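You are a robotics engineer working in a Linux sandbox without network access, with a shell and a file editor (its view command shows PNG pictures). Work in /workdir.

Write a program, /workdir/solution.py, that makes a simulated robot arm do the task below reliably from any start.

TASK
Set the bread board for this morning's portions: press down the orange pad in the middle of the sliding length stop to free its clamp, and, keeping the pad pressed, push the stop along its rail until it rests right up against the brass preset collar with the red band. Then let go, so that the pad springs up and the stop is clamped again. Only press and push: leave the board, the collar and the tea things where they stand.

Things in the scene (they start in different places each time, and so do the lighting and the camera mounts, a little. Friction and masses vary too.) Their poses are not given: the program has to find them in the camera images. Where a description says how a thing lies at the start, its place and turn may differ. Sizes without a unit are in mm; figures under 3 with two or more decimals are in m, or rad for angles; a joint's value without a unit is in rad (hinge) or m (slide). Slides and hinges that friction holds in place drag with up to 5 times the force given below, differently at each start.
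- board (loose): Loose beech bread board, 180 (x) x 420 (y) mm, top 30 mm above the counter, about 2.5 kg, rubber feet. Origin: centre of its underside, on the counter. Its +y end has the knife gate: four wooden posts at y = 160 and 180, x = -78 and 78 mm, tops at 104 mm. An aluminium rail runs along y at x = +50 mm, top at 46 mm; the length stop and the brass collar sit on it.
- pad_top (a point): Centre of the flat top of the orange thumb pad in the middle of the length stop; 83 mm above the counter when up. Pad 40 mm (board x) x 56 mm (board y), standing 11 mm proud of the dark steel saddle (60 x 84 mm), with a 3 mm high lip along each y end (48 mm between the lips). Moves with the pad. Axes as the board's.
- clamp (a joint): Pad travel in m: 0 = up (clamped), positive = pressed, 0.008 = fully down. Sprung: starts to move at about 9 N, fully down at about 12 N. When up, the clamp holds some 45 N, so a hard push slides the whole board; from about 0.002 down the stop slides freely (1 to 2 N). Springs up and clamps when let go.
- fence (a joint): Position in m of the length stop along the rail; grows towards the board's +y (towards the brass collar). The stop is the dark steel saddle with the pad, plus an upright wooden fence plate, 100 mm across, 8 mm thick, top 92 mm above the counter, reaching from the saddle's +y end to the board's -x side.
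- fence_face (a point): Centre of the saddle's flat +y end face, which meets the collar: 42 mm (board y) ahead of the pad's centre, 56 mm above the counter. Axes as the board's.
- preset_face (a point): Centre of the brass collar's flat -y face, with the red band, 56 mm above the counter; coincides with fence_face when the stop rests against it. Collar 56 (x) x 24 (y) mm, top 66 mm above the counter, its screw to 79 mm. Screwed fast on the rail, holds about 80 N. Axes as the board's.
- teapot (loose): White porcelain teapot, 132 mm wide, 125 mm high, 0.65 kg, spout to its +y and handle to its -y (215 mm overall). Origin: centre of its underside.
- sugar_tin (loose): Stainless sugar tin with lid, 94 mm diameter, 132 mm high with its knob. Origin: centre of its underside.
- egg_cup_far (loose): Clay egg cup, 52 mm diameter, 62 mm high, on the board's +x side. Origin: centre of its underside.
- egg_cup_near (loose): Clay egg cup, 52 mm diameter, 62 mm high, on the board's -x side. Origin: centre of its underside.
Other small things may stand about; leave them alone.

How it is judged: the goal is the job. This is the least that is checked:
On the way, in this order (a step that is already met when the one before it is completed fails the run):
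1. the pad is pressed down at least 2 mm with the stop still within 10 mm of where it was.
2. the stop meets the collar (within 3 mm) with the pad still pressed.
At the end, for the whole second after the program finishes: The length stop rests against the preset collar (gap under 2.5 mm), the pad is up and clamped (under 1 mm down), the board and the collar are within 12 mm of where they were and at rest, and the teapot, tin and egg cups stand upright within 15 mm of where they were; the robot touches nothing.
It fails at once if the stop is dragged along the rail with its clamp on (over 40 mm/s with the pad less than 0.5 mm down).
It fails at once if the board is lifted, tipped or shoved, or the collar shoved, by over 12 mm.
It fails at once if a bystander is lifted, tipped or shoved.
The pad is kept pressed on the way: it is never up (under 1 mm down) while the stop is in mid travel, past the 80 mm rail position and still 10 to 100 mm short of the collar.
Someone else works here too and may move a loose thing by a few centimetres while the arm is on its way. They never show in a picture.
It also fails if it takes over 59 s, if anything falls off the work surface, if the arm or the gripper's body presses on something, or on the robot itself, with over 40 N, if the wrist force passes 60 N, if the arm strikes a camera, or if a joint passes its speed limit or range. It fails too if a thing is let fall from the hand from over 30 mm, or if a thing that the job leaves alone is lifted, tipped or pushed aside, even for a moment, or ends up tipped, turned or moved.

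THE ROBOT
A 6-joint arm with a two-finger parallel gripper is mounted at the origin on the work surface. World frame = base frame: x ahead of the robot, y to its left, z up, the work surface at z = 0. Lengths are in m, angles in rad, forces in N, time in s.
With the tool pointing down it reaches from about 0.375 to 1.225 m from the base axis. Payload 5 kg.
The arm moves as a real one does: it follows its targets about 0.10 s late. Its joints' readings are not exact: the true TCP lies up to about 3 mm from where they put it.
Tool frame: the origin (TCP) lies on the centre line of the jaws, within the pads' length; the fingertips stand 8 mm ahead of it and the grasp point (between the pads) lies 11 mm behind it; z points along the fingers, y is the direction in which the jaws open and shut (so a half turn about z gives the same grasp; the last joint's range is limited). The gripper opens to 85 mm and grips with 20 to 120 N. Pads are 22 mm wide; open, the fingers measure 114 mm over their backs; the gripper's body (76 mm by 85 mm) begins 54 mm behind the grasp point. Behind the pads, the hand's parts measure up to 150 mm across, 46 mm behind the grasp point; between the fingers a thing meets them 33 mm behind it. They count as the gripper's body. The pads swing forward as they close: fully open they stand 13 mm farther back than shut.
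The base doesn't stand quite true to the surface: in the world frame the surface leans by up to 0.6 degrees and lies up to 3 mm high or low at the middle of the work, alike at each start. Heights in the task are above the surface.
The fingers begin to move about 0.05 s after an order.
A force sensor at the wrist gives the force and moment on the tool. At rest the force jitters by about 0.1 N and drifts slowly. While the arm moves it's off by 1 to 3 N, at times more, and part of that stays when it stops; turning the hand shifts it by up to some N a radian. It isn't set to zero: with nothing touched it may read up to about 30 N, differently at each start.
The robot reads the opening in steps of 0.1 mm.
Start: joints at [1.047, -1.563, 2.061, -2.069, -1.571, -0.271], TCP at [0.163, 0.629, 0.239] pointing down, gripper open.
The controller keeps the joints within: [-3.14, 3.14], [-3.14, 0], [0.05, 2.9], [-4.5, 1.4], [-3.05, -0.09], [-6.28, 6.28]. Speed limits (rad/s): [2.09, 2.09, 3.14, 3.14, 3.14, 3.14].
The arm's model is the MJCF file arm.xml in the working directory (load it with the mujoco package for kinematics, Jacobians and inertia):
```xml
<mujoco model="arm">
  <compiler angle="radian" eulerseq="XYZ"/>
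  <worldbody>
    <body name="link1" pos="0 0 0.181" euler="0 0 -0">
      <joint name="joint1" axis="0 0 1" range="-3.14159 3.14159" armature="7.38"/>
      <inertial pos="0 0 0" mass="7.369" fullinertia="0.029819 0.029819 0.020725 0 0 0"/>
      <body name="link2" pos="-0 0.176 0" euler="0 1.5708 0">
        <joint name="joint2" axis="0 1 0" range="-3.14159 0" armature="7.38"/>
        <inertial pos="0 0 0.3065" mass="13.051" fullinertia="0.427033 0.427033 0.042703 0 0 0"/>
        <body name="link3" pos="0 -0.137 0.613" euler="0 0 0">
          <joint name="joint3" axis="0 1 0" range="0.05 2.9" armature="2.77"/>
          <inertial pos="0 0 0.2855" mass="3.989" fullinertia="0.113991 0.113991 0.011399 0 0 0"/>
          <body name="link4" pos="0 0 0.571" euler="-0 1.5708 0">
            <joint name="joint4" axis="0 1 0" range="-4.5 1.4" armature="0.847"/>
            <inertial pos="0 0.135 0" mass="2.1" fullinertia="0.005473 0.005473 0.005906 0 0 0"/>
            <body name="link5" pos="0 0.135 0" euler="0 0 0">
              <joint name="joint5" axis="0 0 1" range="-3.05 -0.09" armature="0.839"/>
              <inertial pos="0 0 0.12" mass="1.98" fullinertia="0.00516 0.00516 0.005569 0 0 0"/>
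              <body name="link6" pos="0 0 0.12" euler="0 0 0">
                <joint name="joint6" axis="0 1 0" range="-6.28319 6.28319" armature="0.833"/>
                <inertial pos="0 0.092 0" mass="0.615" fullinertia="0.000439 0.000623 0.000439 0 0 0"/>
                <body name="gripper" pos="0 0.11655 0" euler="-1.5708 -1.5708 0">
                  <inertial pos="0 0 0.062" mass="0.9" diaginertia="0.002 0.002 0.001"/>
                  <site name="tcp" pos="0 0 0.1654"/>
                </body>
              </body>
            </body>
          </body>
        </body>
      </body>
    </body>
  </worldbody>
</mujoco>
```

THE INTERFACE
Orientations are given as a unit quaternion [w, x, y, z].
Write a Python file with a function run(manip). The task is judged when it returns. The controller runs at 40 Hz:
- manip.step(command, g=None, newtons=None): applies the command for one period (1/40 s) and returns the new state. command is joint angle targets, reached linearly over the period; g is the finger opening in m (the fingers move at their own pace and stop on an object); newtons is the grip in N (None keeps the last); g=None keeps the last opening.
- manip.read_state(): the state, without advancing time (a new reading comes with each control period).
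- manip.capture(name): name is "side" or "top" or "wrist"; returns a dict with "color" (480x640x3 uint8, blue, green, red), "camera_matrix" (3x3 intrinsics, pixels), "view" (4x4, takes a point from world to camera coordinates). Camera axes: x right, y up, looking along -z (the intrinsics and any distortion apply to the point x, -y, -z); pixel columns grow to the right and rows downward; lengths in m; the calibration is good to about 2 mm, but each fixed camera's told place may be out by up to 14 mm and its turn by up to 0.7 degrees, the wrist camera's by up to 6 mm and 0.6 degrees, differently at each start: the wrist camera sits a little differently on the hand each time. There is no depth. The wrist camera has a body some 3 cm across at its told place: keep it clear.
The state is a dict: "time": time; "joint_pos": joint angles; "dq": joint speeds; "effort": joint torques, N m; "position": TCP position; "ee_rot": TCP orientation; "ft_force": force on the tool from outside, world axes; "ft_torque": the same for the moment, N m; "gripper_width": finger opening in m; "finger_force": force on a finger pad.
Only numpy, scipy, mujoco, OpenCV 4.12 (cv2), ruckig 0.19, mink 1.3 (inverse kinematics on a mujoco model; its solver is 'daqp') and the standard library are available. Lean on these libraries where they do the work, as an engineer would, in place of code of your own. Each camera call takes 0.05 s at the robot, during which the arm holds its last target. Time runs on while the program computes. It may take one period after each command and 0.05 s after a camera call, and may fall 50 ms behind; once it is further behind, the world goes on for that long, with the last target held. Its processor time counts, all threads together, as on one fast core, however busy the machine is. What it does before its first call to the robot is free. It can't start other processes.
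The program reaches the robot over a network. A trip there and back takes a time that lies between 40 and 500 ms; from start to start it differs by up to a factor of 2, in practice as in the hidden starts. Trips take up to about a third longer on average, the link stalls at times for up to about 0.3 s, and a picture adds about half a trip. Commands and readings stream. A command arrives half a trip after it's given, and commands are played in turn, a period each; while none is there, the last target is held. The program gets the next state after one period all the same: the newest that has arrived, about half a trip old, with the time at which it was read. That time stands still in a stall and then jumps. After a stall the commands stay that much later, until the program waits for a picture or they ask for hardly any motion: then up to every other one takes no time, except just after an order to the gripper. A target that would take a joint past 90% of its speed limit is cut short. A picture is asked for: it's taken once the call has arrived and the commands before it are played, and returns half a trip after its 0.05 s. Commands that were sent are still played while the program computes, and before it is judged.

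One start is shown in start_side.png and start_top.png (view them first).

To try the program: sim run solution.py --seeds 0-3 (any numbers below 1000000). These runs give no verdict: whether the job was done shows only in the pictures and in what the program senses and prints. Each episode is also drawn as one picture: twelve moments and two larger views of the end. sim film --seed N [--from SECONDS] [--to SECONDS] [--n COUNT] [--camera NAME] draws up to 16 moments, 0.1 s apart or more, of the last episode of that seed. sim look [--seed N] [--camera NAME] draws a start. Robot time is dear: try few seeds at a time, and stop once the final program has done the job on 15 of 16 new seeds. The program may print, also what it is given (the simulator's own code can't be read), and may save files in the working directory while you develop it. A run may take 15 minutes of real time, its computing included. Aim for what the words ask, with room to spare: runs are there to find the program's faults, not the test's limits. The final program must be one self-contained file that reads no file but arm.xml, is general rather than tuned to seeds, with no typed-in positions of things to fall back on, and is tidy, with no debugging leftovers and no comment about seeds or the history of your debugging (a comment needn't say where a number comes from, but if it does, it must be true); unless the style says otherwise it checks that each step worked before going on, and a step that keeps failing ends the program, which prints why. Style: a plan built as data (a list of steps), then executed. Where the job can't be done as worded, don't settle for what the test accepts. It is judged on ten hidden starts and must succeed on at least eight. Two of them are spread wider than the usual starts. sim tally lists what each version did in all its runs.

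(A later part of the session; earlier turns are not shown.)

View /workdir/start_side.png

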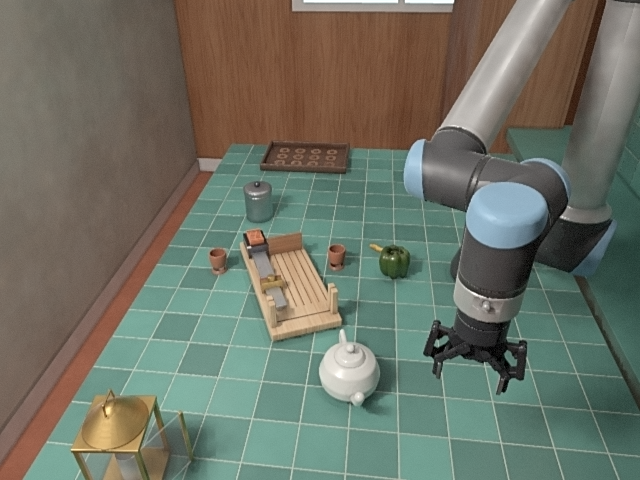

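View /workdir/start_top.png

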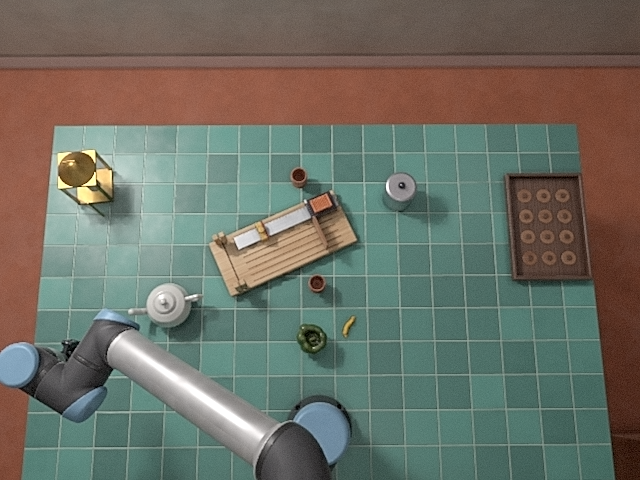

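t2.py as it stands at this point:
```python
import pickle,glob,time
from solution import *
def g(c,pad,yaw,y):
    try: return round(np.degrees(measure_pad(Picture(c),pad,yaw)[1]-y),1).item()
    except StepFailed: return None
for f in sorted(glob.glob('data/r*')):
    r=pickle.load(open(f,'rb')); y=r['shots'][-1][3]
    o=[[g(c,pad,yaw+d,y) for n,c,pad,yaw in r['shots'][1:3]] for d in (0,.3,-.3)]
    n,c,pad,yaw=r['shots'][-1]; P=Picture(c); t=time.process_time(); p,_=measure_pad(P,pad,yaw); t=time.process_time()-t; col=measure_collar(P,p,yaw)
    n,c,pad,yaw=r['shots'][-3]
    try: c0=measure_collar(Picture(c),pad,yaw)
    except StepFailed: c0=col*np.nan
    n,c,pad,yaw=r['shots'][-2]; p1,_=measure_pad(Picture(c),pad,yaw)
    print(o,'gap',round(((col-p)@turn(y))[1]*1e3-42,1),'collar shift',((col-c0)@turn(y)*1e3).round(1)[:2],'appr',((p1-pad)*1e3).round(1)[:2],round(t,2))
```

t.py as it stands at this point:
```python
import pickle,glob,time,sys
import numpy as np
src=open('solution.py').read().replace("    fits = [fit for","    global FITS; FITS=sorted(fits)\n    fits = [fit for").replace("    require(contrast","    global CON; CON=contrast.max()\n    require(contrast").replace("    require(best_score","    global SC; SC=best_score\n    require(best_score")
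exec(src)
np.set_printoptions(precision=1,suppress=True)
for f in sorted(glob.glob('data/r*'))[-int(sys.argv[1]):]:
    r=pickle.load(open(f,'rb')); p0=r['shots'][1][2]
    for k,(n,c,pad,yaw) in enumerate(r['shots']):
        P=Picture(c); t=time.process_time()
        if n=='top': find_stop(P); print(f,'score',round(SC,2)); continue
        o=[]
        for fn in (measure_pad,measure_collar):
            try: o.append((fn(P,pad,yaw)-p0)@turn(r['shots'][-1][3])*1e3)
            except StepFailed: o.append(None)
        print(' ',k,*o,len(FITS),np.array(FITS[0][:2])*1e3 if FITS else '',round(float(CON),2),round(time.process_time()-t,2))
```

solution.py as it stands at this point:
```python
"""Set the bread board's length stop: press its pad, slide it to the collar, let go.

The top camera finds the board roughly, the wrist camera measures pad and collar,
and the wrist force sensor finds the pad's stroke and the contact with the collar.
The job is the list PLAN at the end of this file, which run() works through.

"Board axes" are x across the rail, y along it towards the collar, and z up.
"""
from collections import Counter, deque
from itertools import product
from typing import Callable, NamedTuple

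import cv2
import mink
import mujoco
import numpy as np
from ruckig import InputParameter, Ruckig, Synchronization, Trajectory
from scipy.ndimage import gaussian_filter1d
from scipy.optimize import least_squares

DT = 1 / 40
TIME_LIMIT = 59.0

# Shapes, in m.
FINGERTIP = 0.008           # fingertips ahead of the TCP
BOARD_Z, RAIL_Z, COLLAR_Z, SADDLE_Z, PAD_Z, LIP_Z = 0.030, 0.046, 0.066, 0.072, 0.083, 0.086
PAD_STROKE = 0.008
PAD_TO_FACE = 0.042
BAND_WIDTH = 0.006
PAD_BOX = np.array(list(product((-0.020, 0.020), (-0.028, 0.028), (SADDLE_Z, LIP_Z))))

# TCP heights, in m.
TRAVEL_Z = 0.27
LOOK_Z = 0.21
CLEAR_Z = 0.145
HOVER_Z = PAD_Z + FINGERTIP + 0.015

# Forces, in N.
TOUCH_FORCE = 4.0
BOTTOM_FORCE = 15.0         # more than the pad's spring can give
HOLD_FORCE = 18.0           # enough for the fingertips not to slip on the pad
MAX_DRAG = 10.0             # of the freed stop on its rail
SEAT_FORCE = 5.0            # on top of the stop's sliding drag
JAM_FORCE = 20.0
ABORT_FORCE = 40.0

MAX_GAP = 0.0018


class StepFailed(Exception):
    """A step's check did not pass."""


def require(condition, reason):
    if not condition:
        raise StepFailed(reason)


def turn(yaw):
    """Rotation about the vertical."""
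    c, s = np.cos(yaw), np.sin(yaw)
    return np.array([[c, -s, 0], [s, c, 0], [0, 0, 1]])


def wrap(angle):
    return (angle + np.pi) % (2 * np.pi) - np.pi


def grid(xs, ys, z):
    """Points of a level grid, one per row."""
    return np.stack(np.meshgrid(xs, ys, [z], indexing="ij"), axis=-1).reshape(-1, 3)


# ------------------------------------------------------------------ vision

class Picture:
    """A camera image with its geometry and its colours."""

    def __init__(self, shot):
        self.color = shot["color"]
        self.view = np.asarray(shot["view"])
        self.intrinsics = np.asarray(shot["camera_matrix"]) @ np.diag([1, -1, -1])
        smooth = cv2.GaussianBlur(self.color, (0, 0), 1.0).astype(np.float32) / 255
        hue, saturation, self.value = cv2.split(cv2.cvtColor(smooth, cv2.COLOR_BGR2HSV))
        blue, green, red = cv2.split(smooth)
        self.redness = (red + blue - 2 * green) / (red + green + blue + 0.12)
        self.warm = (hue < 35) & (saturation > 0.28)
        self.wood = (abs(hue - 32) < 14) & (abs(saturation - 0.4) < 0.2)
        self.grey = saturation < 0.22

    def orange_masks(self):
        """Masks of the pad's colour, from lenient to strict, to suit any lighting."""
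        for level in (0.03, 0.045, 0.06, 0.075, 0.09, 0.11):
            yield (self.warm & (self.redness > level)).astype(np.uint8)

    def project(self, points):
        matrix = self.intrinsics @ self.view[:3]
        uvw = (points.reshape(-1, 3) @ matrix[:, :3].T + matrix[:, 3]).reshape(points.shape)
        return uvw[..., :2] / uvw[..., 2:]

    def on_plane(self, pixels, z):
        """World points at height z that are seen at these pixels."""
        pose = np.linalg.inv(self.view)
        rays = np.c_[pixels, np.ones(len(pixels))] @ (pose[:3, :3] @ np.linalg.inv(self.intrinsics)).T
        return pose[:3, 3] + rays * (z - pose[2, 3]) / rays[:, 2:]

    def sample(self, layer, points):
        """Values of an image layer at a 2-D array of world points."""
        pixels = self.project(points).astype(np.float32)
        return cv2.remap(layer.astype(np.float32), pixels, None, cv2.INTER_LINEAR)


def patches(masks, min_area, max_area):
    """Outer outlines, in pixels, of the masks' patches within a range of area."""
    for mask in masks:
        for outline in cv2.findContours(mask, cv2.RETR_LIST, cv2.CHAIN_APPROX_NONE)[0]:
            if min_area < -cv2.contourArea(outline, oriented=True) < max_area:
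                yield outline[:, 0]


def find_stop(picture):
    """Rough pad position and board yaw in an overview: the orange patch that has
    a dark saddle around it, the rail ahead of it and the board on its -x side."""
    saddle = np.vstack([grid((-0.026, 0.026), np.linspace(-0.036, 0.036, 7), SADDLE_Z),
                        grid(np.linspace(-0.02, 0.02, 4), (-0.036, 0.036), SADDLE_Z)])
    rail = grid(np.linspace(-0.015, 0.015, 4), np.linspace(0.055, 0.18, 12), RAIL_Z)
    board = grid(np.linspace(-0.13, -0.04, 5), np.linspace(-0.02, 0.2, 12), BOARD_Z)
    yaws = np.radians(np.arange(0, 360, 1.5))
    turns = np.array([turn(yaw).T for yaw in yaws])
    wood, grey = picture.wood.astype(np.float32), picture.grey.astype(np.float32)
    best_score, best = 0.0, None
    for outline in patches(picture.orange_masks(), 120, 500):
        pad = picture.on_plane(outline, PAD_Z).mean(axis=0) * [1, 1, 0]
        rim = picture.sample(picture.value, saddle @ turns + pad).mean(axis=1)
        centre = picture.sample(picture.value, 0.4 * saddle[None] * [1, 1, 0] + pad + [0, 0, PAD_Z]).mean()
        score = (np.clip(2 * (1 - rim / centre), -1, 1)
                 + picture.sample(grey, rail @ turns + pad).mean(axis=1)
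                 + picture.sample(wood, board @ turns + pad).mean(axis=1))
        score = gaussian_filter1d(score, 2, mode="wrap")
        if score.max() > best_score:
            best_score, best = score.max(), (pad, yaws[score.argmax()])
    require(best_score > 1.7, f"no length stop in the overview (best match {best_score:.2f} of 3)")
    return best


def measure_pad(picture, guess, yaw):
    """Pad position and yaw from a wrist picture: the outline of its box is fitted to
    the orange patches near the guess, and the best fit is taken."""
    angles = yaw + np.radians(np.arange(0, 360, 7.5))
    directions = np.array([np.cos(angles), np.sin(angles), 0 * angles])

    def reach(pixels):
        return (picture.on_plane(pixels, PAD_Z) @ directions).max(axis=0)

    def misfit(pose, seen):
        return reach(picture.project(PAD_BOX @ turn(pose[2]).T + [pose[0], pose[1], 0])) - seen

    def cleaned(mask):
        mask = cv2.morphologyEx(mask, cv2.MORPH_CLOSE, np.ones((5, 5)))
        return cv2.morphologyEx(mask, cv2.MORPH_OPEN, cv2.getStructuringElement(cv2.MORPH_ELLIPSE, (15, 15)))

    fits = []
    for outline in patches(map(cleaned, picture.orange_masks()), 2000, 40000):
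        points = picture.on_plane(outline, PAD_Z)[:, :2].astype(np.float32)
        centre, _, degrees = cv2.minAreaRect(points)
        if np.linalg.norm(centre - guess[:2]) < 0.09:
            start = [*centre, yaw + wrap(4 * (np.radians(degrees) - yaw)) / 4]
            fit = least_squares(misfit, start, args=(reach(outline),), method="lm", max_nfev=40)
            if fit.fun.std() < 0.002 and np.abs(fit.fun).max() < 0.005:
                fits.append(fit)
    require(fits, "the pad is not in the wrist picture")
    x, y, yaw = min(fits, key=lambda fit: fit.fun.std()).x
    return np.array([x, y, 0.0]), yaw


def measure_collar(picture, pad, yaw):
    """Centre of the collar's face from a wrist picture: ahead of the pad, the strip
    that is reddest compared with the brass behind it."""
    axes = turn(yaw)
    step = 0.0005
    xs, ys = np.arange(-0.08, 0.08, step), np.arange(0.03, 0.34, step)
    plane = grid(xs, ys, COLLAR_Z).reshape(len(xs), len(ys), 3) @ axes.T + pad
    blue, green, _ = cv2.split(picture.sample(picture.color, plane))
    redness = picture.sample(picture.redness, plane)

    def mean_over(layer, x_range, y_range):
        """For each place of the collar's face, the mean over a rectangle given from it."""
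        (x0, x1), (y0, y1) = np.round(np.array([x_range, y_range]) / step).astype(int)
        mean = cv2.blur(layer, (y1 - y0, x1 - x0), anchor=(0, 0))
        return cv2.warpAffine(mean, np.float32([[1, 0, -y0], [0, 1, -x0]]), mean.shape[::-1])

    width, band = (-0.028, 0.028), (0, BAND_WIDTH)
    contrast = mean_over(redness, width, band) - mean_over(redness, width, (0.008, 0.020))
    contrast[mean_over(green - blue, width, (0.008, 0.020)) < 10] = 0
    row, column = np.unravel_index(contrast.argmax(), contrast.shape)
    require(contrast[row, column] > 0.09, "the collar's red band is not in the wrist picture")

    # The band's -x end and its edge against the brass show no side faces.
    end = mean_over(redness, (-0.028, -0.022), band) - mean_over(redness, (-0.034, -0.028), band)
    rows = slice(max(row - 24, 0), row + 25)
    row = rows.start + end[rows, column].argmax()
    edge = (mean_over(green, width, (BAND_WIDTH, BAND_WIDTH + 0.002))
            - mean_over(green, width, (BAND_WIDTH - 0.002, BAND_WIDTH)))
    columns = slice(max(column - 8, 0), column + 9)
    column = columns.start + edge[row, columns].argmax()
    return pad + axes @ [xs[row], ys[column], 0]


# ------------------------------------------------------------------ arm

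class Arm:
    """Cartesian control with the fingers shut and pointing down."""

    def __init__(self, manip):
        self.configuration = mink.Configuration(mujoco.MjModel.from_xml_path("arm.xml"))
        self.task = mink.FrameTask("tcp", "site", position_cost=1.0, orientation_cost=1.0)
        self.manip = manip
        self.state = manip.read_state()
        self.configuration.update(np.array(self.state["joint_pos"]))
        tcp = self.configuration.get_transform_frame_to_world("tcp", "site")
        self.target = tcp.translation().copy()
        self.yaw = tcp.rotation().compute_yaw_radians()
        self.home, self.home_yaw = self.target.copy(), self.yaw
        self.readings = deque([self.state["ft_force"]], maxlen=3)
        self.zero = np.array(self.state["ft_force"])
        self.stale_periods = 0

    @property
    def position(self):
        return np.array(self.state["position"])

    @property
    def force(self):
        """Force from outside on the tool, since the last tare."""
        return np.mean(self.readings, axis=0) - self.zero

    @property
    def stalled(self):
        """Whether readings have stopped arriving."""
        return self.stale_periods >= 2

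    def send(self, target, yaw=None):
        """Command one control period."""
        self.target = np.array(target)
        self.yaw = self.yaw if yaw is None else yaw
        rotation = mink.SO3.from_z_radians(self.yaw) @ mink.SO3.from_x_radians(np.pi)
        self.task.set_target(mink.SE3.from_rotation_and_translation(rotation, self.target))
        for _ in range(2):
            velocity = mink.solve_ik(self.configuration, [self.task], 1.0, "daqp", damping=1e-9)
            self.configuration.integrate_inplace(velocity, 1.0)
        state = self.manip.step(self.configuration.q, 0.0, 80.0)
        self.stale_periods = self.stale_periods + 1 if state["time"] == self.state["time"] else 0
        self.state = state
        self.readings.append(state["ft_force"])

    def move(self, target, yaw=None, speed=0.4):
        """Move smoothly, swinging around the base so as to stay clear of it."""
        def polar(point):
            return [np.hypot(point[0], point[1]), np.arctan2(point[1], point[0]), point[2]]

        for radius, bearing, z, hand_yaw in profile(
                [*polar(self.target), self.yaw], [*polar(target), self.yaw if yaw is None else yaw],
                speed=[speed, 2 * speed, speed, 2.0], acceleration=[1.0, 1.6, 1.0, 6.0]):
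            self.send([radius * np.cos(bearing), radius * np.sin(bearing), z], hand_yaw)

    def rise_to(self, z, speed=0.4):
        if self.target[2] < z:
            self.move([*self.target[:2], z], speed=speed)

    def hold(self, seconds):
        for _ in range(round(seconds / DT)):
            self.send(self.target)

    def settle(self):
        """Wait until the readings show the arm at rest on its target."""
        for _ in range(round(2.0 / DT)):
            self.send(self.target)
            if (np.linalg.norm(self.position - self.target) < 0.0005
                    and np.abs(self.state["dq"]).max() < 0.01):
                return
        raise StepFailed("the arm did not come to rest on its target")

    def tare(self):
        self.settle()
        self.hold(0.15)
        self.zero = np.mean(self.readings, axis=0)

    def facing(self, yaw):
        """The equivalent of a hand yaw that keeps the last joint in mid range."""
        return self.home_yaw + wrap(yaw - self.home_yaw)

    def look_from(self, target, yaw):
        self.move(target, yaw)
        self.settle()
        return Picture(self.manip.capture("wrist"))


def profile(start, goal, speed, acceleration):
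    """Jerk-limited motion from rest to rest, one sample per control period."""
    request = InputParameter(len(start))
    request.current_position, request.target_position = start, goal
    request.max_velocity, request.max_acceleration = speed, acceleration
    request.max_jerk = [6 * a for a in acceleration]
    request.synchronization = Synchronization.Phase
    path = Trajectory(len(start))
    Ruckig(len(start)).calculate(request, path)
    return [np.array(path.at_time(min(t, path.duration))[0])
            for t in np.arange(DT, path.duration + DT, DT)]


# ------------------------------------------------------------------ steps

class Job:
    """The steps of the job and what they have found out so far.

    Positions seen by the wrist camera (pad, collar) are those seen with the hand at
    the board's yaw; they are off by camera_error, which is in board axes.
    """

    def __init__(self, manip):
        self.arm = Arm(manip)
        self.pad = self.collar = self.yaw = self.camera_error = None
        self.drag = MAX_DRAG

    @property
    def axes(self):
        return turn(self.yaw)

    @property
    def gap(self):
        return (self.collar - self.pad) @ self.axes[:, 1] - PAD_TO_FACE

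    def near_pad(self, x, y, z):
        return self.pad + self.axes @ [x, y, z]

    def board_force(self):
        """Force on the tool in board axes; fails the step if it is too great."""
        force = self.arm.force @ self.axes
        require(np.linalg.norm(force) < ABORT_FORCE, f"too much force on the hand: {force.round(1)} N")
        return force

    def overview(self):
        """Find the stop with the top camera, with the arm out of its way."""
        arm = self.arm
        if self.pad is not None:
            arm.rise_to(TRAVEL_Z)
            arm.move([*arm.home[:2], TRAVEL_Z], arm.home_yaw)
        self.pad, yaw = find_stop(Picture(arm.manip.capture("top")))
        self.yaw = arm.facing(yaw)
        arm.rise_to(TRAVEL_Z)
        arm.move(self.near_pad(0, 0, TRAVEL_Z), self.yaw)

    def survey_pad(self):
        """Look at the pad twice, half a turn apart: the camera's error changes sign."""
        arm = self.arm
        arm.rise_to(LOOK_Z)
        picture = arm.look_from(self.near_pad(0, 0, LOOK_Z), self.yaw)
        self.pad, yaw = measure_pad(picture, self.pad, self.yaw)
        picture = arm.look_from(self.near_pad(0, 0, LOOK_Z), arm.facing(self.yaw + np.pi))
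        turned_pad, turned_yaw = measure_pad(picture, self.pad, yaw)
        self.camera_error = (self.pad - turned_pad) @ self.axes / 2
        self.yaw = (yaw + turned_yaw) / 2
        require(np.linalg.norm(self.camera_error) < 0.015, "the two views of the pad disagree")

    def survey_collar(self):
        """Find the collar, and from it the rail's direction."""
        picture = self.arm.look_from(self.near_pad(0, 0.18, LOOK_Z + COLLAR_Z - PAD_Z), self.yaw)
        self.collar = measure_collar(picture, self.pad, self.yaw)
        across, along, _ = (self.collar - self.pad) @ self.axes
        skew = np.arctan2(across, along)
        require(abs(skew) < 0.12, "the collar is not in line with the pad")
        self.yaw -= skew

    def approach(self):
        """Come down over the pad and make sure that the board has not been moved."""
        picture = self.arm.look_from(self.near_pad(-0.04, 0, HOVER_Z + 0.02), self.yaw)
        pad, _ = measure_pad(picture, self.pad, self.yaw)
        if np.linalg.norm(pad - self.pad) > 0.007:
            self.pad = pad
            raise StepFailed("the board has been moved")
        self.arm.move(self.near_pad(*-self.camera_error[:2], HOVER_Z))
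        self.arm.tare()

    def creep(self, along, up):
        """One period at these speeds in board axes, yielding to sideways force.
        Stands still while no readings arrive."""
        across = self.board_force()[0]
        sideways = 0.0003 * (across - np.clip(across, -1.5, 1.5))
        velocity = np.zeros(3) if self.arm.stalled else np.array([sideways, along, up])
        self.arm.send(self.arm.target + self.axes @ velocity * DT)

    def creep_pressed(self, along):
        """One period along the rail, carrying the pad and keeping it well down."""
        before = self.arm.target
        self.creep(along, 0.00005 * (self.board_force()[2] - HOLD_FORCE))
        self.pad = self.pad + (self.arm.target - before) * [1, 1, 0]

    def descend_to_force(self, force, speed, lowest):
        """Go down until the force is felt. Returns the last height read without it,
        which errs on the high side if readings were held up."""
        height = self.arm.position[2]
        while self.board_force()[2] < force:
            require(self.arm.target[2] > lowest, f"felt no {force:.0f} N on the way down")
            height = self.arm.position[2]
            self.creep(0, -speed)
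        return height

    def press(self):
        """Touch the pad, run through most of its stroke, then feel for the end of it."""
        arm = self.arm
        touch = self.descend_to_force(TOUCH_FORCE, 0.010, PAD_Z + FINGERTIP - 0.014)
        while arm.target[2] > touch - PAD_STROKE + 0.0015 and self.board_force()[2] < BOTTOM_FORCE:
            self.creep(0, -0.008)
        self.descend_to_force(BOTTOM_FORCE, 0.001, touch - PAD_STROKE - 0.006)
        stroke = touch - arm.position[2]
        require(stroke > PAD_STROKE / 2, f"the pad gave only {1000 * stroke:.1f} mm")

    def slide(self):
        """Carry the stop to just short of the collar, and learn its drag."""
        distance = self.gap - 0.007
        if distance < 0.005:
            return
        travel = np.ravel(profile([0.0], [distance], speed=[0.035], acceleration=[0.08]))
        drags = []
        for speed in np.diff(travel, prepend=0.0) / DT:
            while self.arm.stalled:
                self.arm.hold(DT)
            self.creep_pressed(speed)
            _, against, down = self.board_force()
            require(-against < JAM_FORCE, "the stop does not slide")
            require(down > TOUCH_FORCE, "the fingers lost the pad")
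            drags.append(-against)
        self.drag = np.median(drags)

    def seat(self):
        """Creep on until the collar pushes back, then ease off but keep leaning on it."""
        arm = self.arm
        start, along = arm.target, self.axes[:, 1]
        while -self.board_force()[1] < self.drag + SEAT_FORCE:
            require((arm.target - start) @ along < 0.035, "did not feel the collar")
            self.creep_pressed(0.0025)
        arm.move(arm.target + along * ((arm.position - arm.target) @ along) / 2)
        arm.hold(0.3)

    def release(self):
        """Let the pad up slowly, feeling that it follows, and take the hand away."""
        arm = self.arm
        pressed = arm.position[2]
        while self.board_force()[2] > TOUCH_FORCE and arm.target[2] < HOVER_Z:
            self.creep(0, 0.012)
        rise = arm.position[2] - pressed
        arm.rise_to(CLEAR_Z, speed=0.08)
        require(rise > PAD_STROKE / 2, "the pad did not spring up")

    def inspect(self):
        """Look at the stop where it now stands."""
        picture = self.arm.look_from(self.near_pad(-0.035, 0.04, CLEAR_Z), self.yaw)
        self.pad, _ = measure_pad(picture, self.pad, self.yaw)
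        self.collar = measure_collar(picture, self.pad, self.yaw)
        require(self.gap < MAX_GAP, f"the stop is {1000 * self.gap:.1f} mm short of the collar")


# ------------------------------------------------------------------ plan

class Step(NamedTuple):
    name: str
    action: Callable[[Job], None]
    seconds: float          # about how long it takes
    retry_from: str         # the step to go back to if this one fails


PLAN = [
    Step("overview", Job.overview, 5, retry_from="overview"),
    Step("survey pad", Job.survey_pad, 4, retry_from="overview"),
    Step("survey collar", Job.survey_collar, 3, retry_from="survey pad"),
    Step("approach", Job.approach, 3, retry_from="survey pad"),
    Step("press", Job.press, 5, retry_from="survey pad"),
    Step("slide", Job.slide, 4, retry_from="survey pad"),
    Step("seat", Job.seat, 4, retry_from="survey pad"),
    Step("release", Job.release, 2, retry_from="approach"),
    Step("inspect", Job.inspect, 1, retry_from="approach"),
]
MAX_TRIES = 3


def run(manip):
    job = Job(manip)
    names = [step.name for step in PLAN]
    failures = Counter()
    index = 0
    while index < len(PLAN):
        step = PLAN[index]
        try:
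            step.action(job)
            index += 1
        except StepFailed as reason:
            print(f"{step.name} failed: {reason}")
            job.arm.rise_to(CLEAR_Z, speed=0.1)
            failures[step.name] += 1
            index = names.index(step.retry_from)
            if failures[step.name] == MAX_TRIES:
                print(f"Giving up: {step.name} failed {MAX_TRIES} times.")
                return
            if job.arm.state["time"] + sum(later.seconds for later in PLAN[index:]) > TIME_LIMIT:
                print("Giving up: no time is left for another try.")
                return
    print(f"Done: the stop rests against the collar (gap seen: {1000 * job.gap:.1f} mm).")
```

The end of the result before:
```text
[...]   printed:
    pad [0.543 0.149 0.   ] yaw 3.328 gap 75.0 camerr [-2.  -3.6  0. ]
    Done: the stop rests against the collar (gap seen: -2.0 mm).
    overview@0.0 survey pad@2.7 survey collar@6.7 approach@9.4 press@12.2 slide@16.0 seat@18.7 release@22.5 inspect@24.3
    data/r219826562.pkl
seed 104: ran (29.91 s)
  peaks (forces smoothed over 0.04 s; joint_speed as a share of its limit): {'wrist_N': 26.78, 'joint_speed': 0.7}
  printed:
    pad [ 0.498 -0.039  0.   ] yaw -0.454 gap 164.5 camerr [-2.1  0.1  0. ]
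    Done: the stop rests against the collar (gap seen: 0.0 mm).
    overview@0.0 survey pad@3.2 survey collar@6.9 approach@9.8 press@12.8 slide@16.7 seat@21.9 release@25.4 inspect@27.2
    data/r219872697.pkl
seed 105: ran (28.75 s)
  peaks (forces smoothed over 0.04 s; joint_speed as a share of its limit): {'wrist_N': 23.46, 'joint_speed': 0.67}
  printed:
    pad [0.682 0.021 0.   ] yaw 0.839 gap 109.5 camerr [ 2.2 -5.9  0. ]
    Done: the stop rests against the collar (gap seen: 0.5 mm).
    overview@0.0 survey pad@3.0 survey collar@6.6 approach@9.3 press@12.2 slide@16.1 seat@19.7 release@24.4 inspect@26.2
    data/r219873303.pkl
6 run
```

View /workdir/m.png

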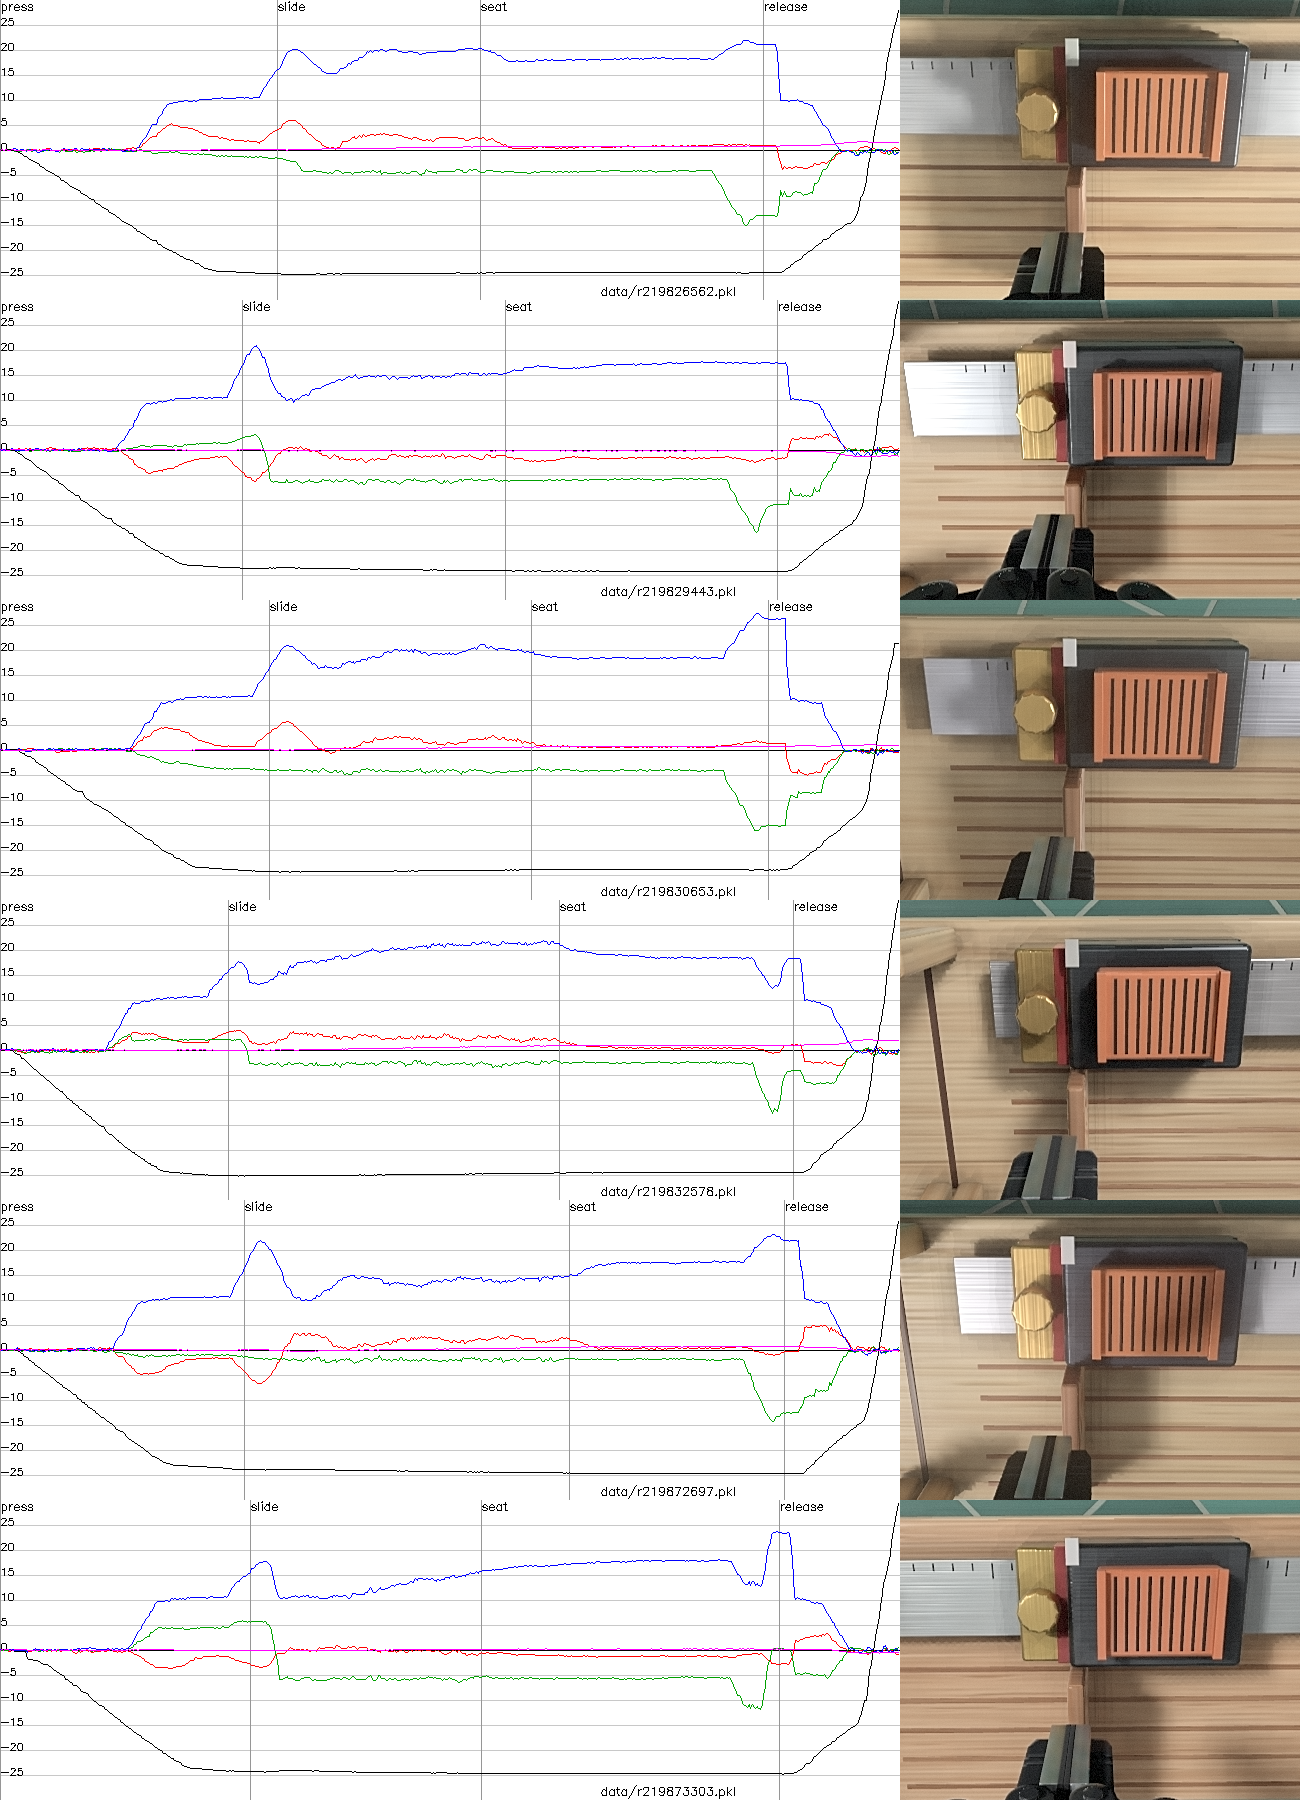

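```bash
cd /workdir; sim run solution.py --seeds 106-115
```

```bash
cd /workdir; for s in $(seq 300 329); do sim look --seed $s --camera top; done | awk '{print $2}' > looks.txt; python - <<'E'
import pickle,glob
exec(open('solution.py').read().replace("    require(best_score","    global SC; SC=best_score\n    require(best_score"))
ref=pickle.load(open(glob.glob('data/p*')[0],'rb'))['top']; T=[]
for f in open('looks.txt').read().split():
    im=cv2.imread(f); P=Picture(dict(ref,color=im)); pad,yaw=find_stop(P)
    a,b=P.project(np.array([pad+[0,0,.083],pad+turn(yaw)@[0,.2,.05]])).astype(int)
    cv2.arrowedLine(im,tuple(a),tuple(b),(255,0,0),1); im=im[90:350,160:480].copy(); cv2.putText(im,'%.2f'%SC,(5,20),0,.6,(255,255,255),2); T.append(im)
cv2.imwrite('m.png',np.vstack([np.hstack(T[k:k+6]) for k in range(0,30,6)]))
E
```

View /workdir/m.png

```text
seed 106: ran (27.21 s, 0.1 s of it while the program computed)
  peaks (forces smoothed over 0.04 s; joint_speed as a share of its limit): {'wrist_N': 19.35, 'joint_speed': 0.71}
  printed:
    Done: the stop rests against the collar (gap seen: -1.0 mm).
seed 107: ran (27.52 s, 0.05 s of it while the program computed)
  peaks (forces smoothed over 0.04 s; joint_speed as a share of its limit): {'wrist_N': 20.66, 'joint_speed': 0.69}
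  printed:
    Done: the stop rests against the collar (gap seen: -0.5 mm).
seed 108: ran (27.87 s, 0.09 s of it while the program computed)
  peaks (forces smoothed over 0.04 s; joint_speed as a share of its limit): {'wrist_N': 22.1, 'joint_speed': 0.67}
  printed:
    Done: the stop rests against the collar (gap seen: -0.5 mm).
seed 109: ran (29.05 s)
  peaks (forces smoothed over 0.04 s; joint_speed as a share of its limit): {'wrist_N': 21.97, 'joint_speed': 0.7}
  printed:
    Done: the stop rests against the collar (gap seen: 0.0 mm).
seed 110: ran (31.22 s)
  peaks (forces smoothed over 0.04 s; joint_speed as a share of its limit): {'wrist_N': 18.91, 'joint_speed': 0.68}
  printed:
    Done: the stop rests against the collar (gap seen: 0.5 mm).
seed 111: ran (28.59 s)
  peaks (forces smoothed over 0.04 s; joint_speed as a share of its limit): {'wrist_N': 23.34, 'joint_speed': 0.71}
  printed:
    Done: the stop rests against the collar (gap seen: -0.5 mm).
seed 112: ran (30.41 s)
  peaks (forces smoothed over 0.04 s; joint_speed as a share of its limit): {'wrist_N': 23.91, 'joint_speed': 0.7}
  printed:
    Done: the stop rests against the collar (gap seen: -0.5 mm).
seed 113: ran (31.19 s, 0.06 s of it while the program computed)
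  peaks (forces smoothed over 0.04 s; joint_speed as a share of its limit): {'wrist_N': 21.34, 'joint_speed': 0.7}
  printed:
    Done: the stop rests against the collar (gap seen: -0.5 mm).
seed 114: ran (29.16 s)
  peaks (forces smoothed over 0.04 s; joint_speed as a share of its limit): {'wrist_N': 20.44, 'joint_speed': 0.69}
  printed:
    Done: the stop rests against the collar (gap seen: -0.5 mm).
seed 115: ran (27.68 s)
  peaks (forces smoothed over 0.04 s; joint_speed as a share of its limit): {'wrist_N': 26.59, 'joint_speed': 0.69}
  printed:
    Done: the stop rests against the collar (gap seen: -1.5 mm).
seed 106 drawn, picture: /workdir/pics/film_30_106.png
seed 107 drawn, picture: /workdir/pics/film_30_107.png
seed 108 drawn, picture: /workdir/pics/film_30_108.png
seed 109 drawn, picture: /workdir/pics/film_30_109.png
seed 110 drawn, picture: /workdir/pics/film_30_110.png
seed 111 drawn, picture: /workdir/pics/film_30_111.png
seed 112 drawn, picture: /workdir/pics/film_30_112.png
seed 113 drawn, picture: /workdir/pics/film_30_113.png
seed 114 drawn, picture: /workdir/pics/film_30_114.png
seed 115 drawn, picture: /workdir/pics/film_30_115.png
10 run
```

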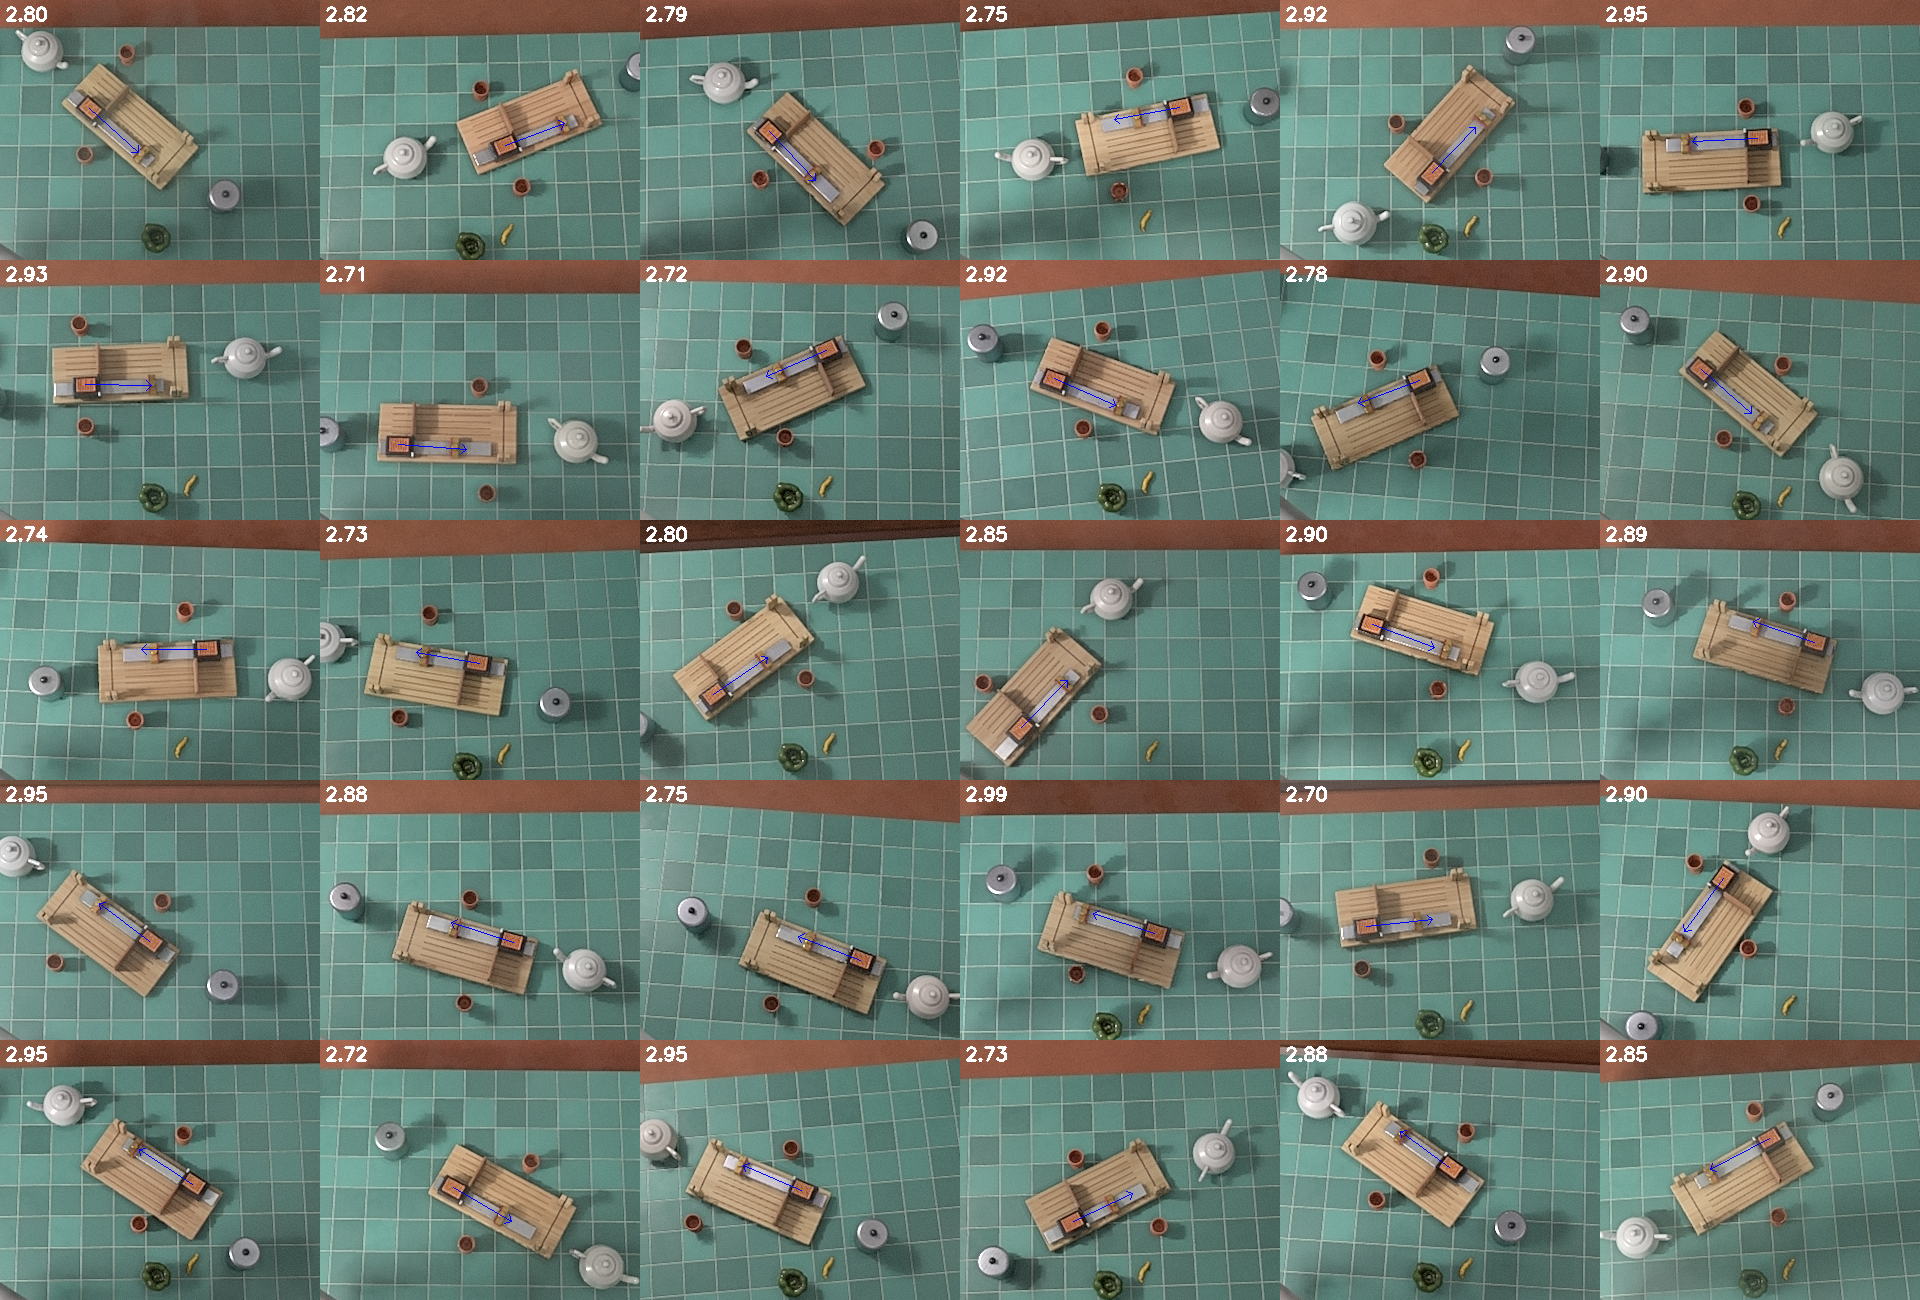

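View /workdir/pics/film_30_110.png

```bash
cd /workdir; sim tally; OPENBLAS_NUM_THREADS=1 python t2.py | tail -6 | sed 's/.*gap/gap/'; python -c "
import cv2;print(cv2.imread('pics/film_30_110.png').shape)"
```

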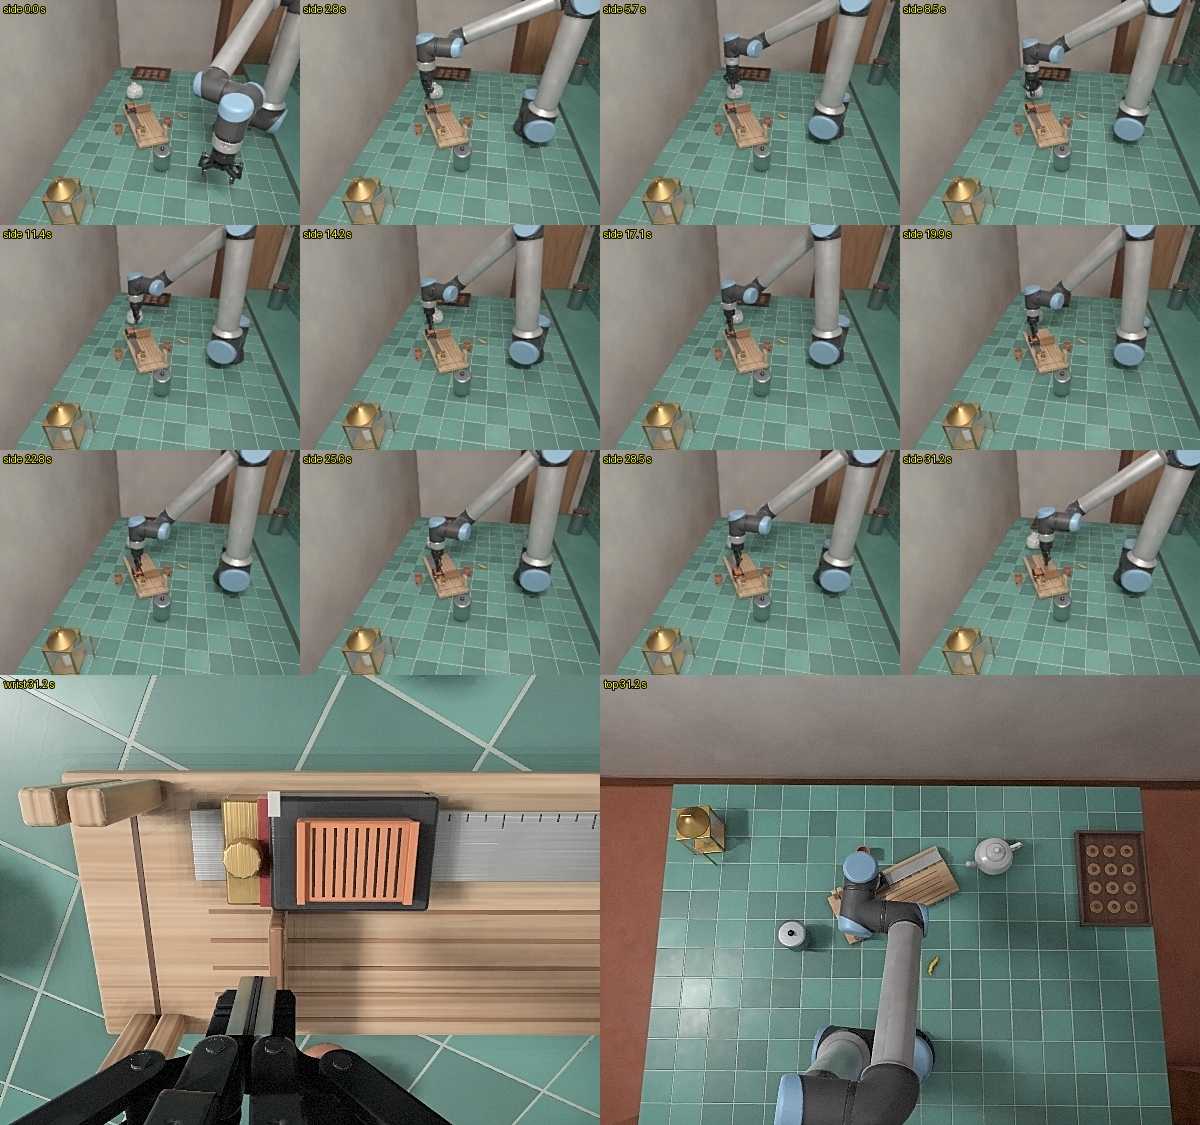

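```text
version 1, probe.py: 1 runs, on seeds 1; peak wrist force 0 N, highest fall 0 mm, largest shift of a thing to be left alone 0 mm
version 2, p.py: 2 runs, on seeds 1-2; peak wrist force 2 N, highest fall 0 mm, largest shift of a thing to be left alone 0 mm
version 3, dev.py: 3 runs, on seeds 1-3; peak wrist force 32 N, highest fall 0 mm, largest shift of a thing to be left alone 0 mm
version 4, dev.py: 6 runs, on seeds 4-9; peak wrist force 27 N, highest fall 0 mm, largest shift of a thing to be left alone 0 mm
version 5, devf.py: 1 runs, on seeds 12; peak wrist force 24 N, highest fall 0 mm, largest shift of a thing to be left alone 0 mm
version 6, devf.py: 1 runs, on seeds 14; peak wrist force 27 N, highest fall 0 mm, largest shift of a thing to be left alone 0 mm
version 7, dev.py: 6 runs, on seeds 100-105; peak wrist force 31 N, highest fall 0 mm, largest shift of a thing to be left alone 0 mm
version 8, solution.py as it stands: 10 runs, on seeds 106-115; peak wrist force 27 N, highest fall 0 mm, largest shift of a thing to be left alone 0 mm
gap -2.0 collar shift [ 1.5 -0.7] appr [-1.3 -0.3] 0.09
gap -1.5 collar shift [ 0.  -0.1] appr [-0.5  0.7] 0.05
gap 0.0 collar shift [ 0.9 -0. ] appr [ 0.2 -0.3] 0.05
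gap 0.5 collar shift [0.7 0.3] appr [-0.4 -0.1] 0.04
gap 0.0 collar shift [1.3 0.6] appr [0.4 0.1] 0.04
gap 0.5 collar shift [0.2 0.6] appr [-1.   0.3] 0.06
(1125, 1200, 3)
```

```bash
cd /workdir; python -c "
import cv2,numpy as np
T=[cv2.imread(f'pics/film_30_{s}.png')[745:965,150:510] for s in range(106,116)]
cv2.imwrite('pics/ends.png',np.vstack([np.hstack(T[:5]),np.hstack(T[5:])]))"; mkdir -p dev; mv base.py probe.py p.py t.py t2.py plot.py wrap.py fake.py dev.py devf.py looks.txt m.png data dev/; rm -rf __pycache__; ls
```

View /workdir/pics/ends.png

```text
arm.xml
dev
pics
solution.py
start_side.png
start_top.png
```

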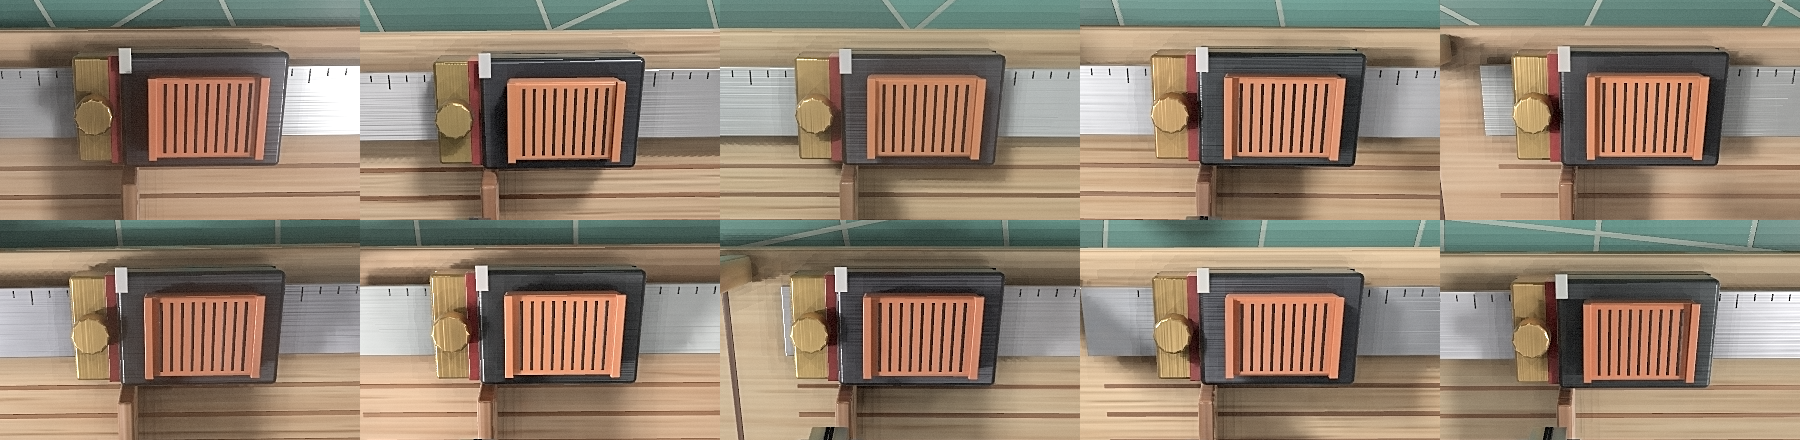

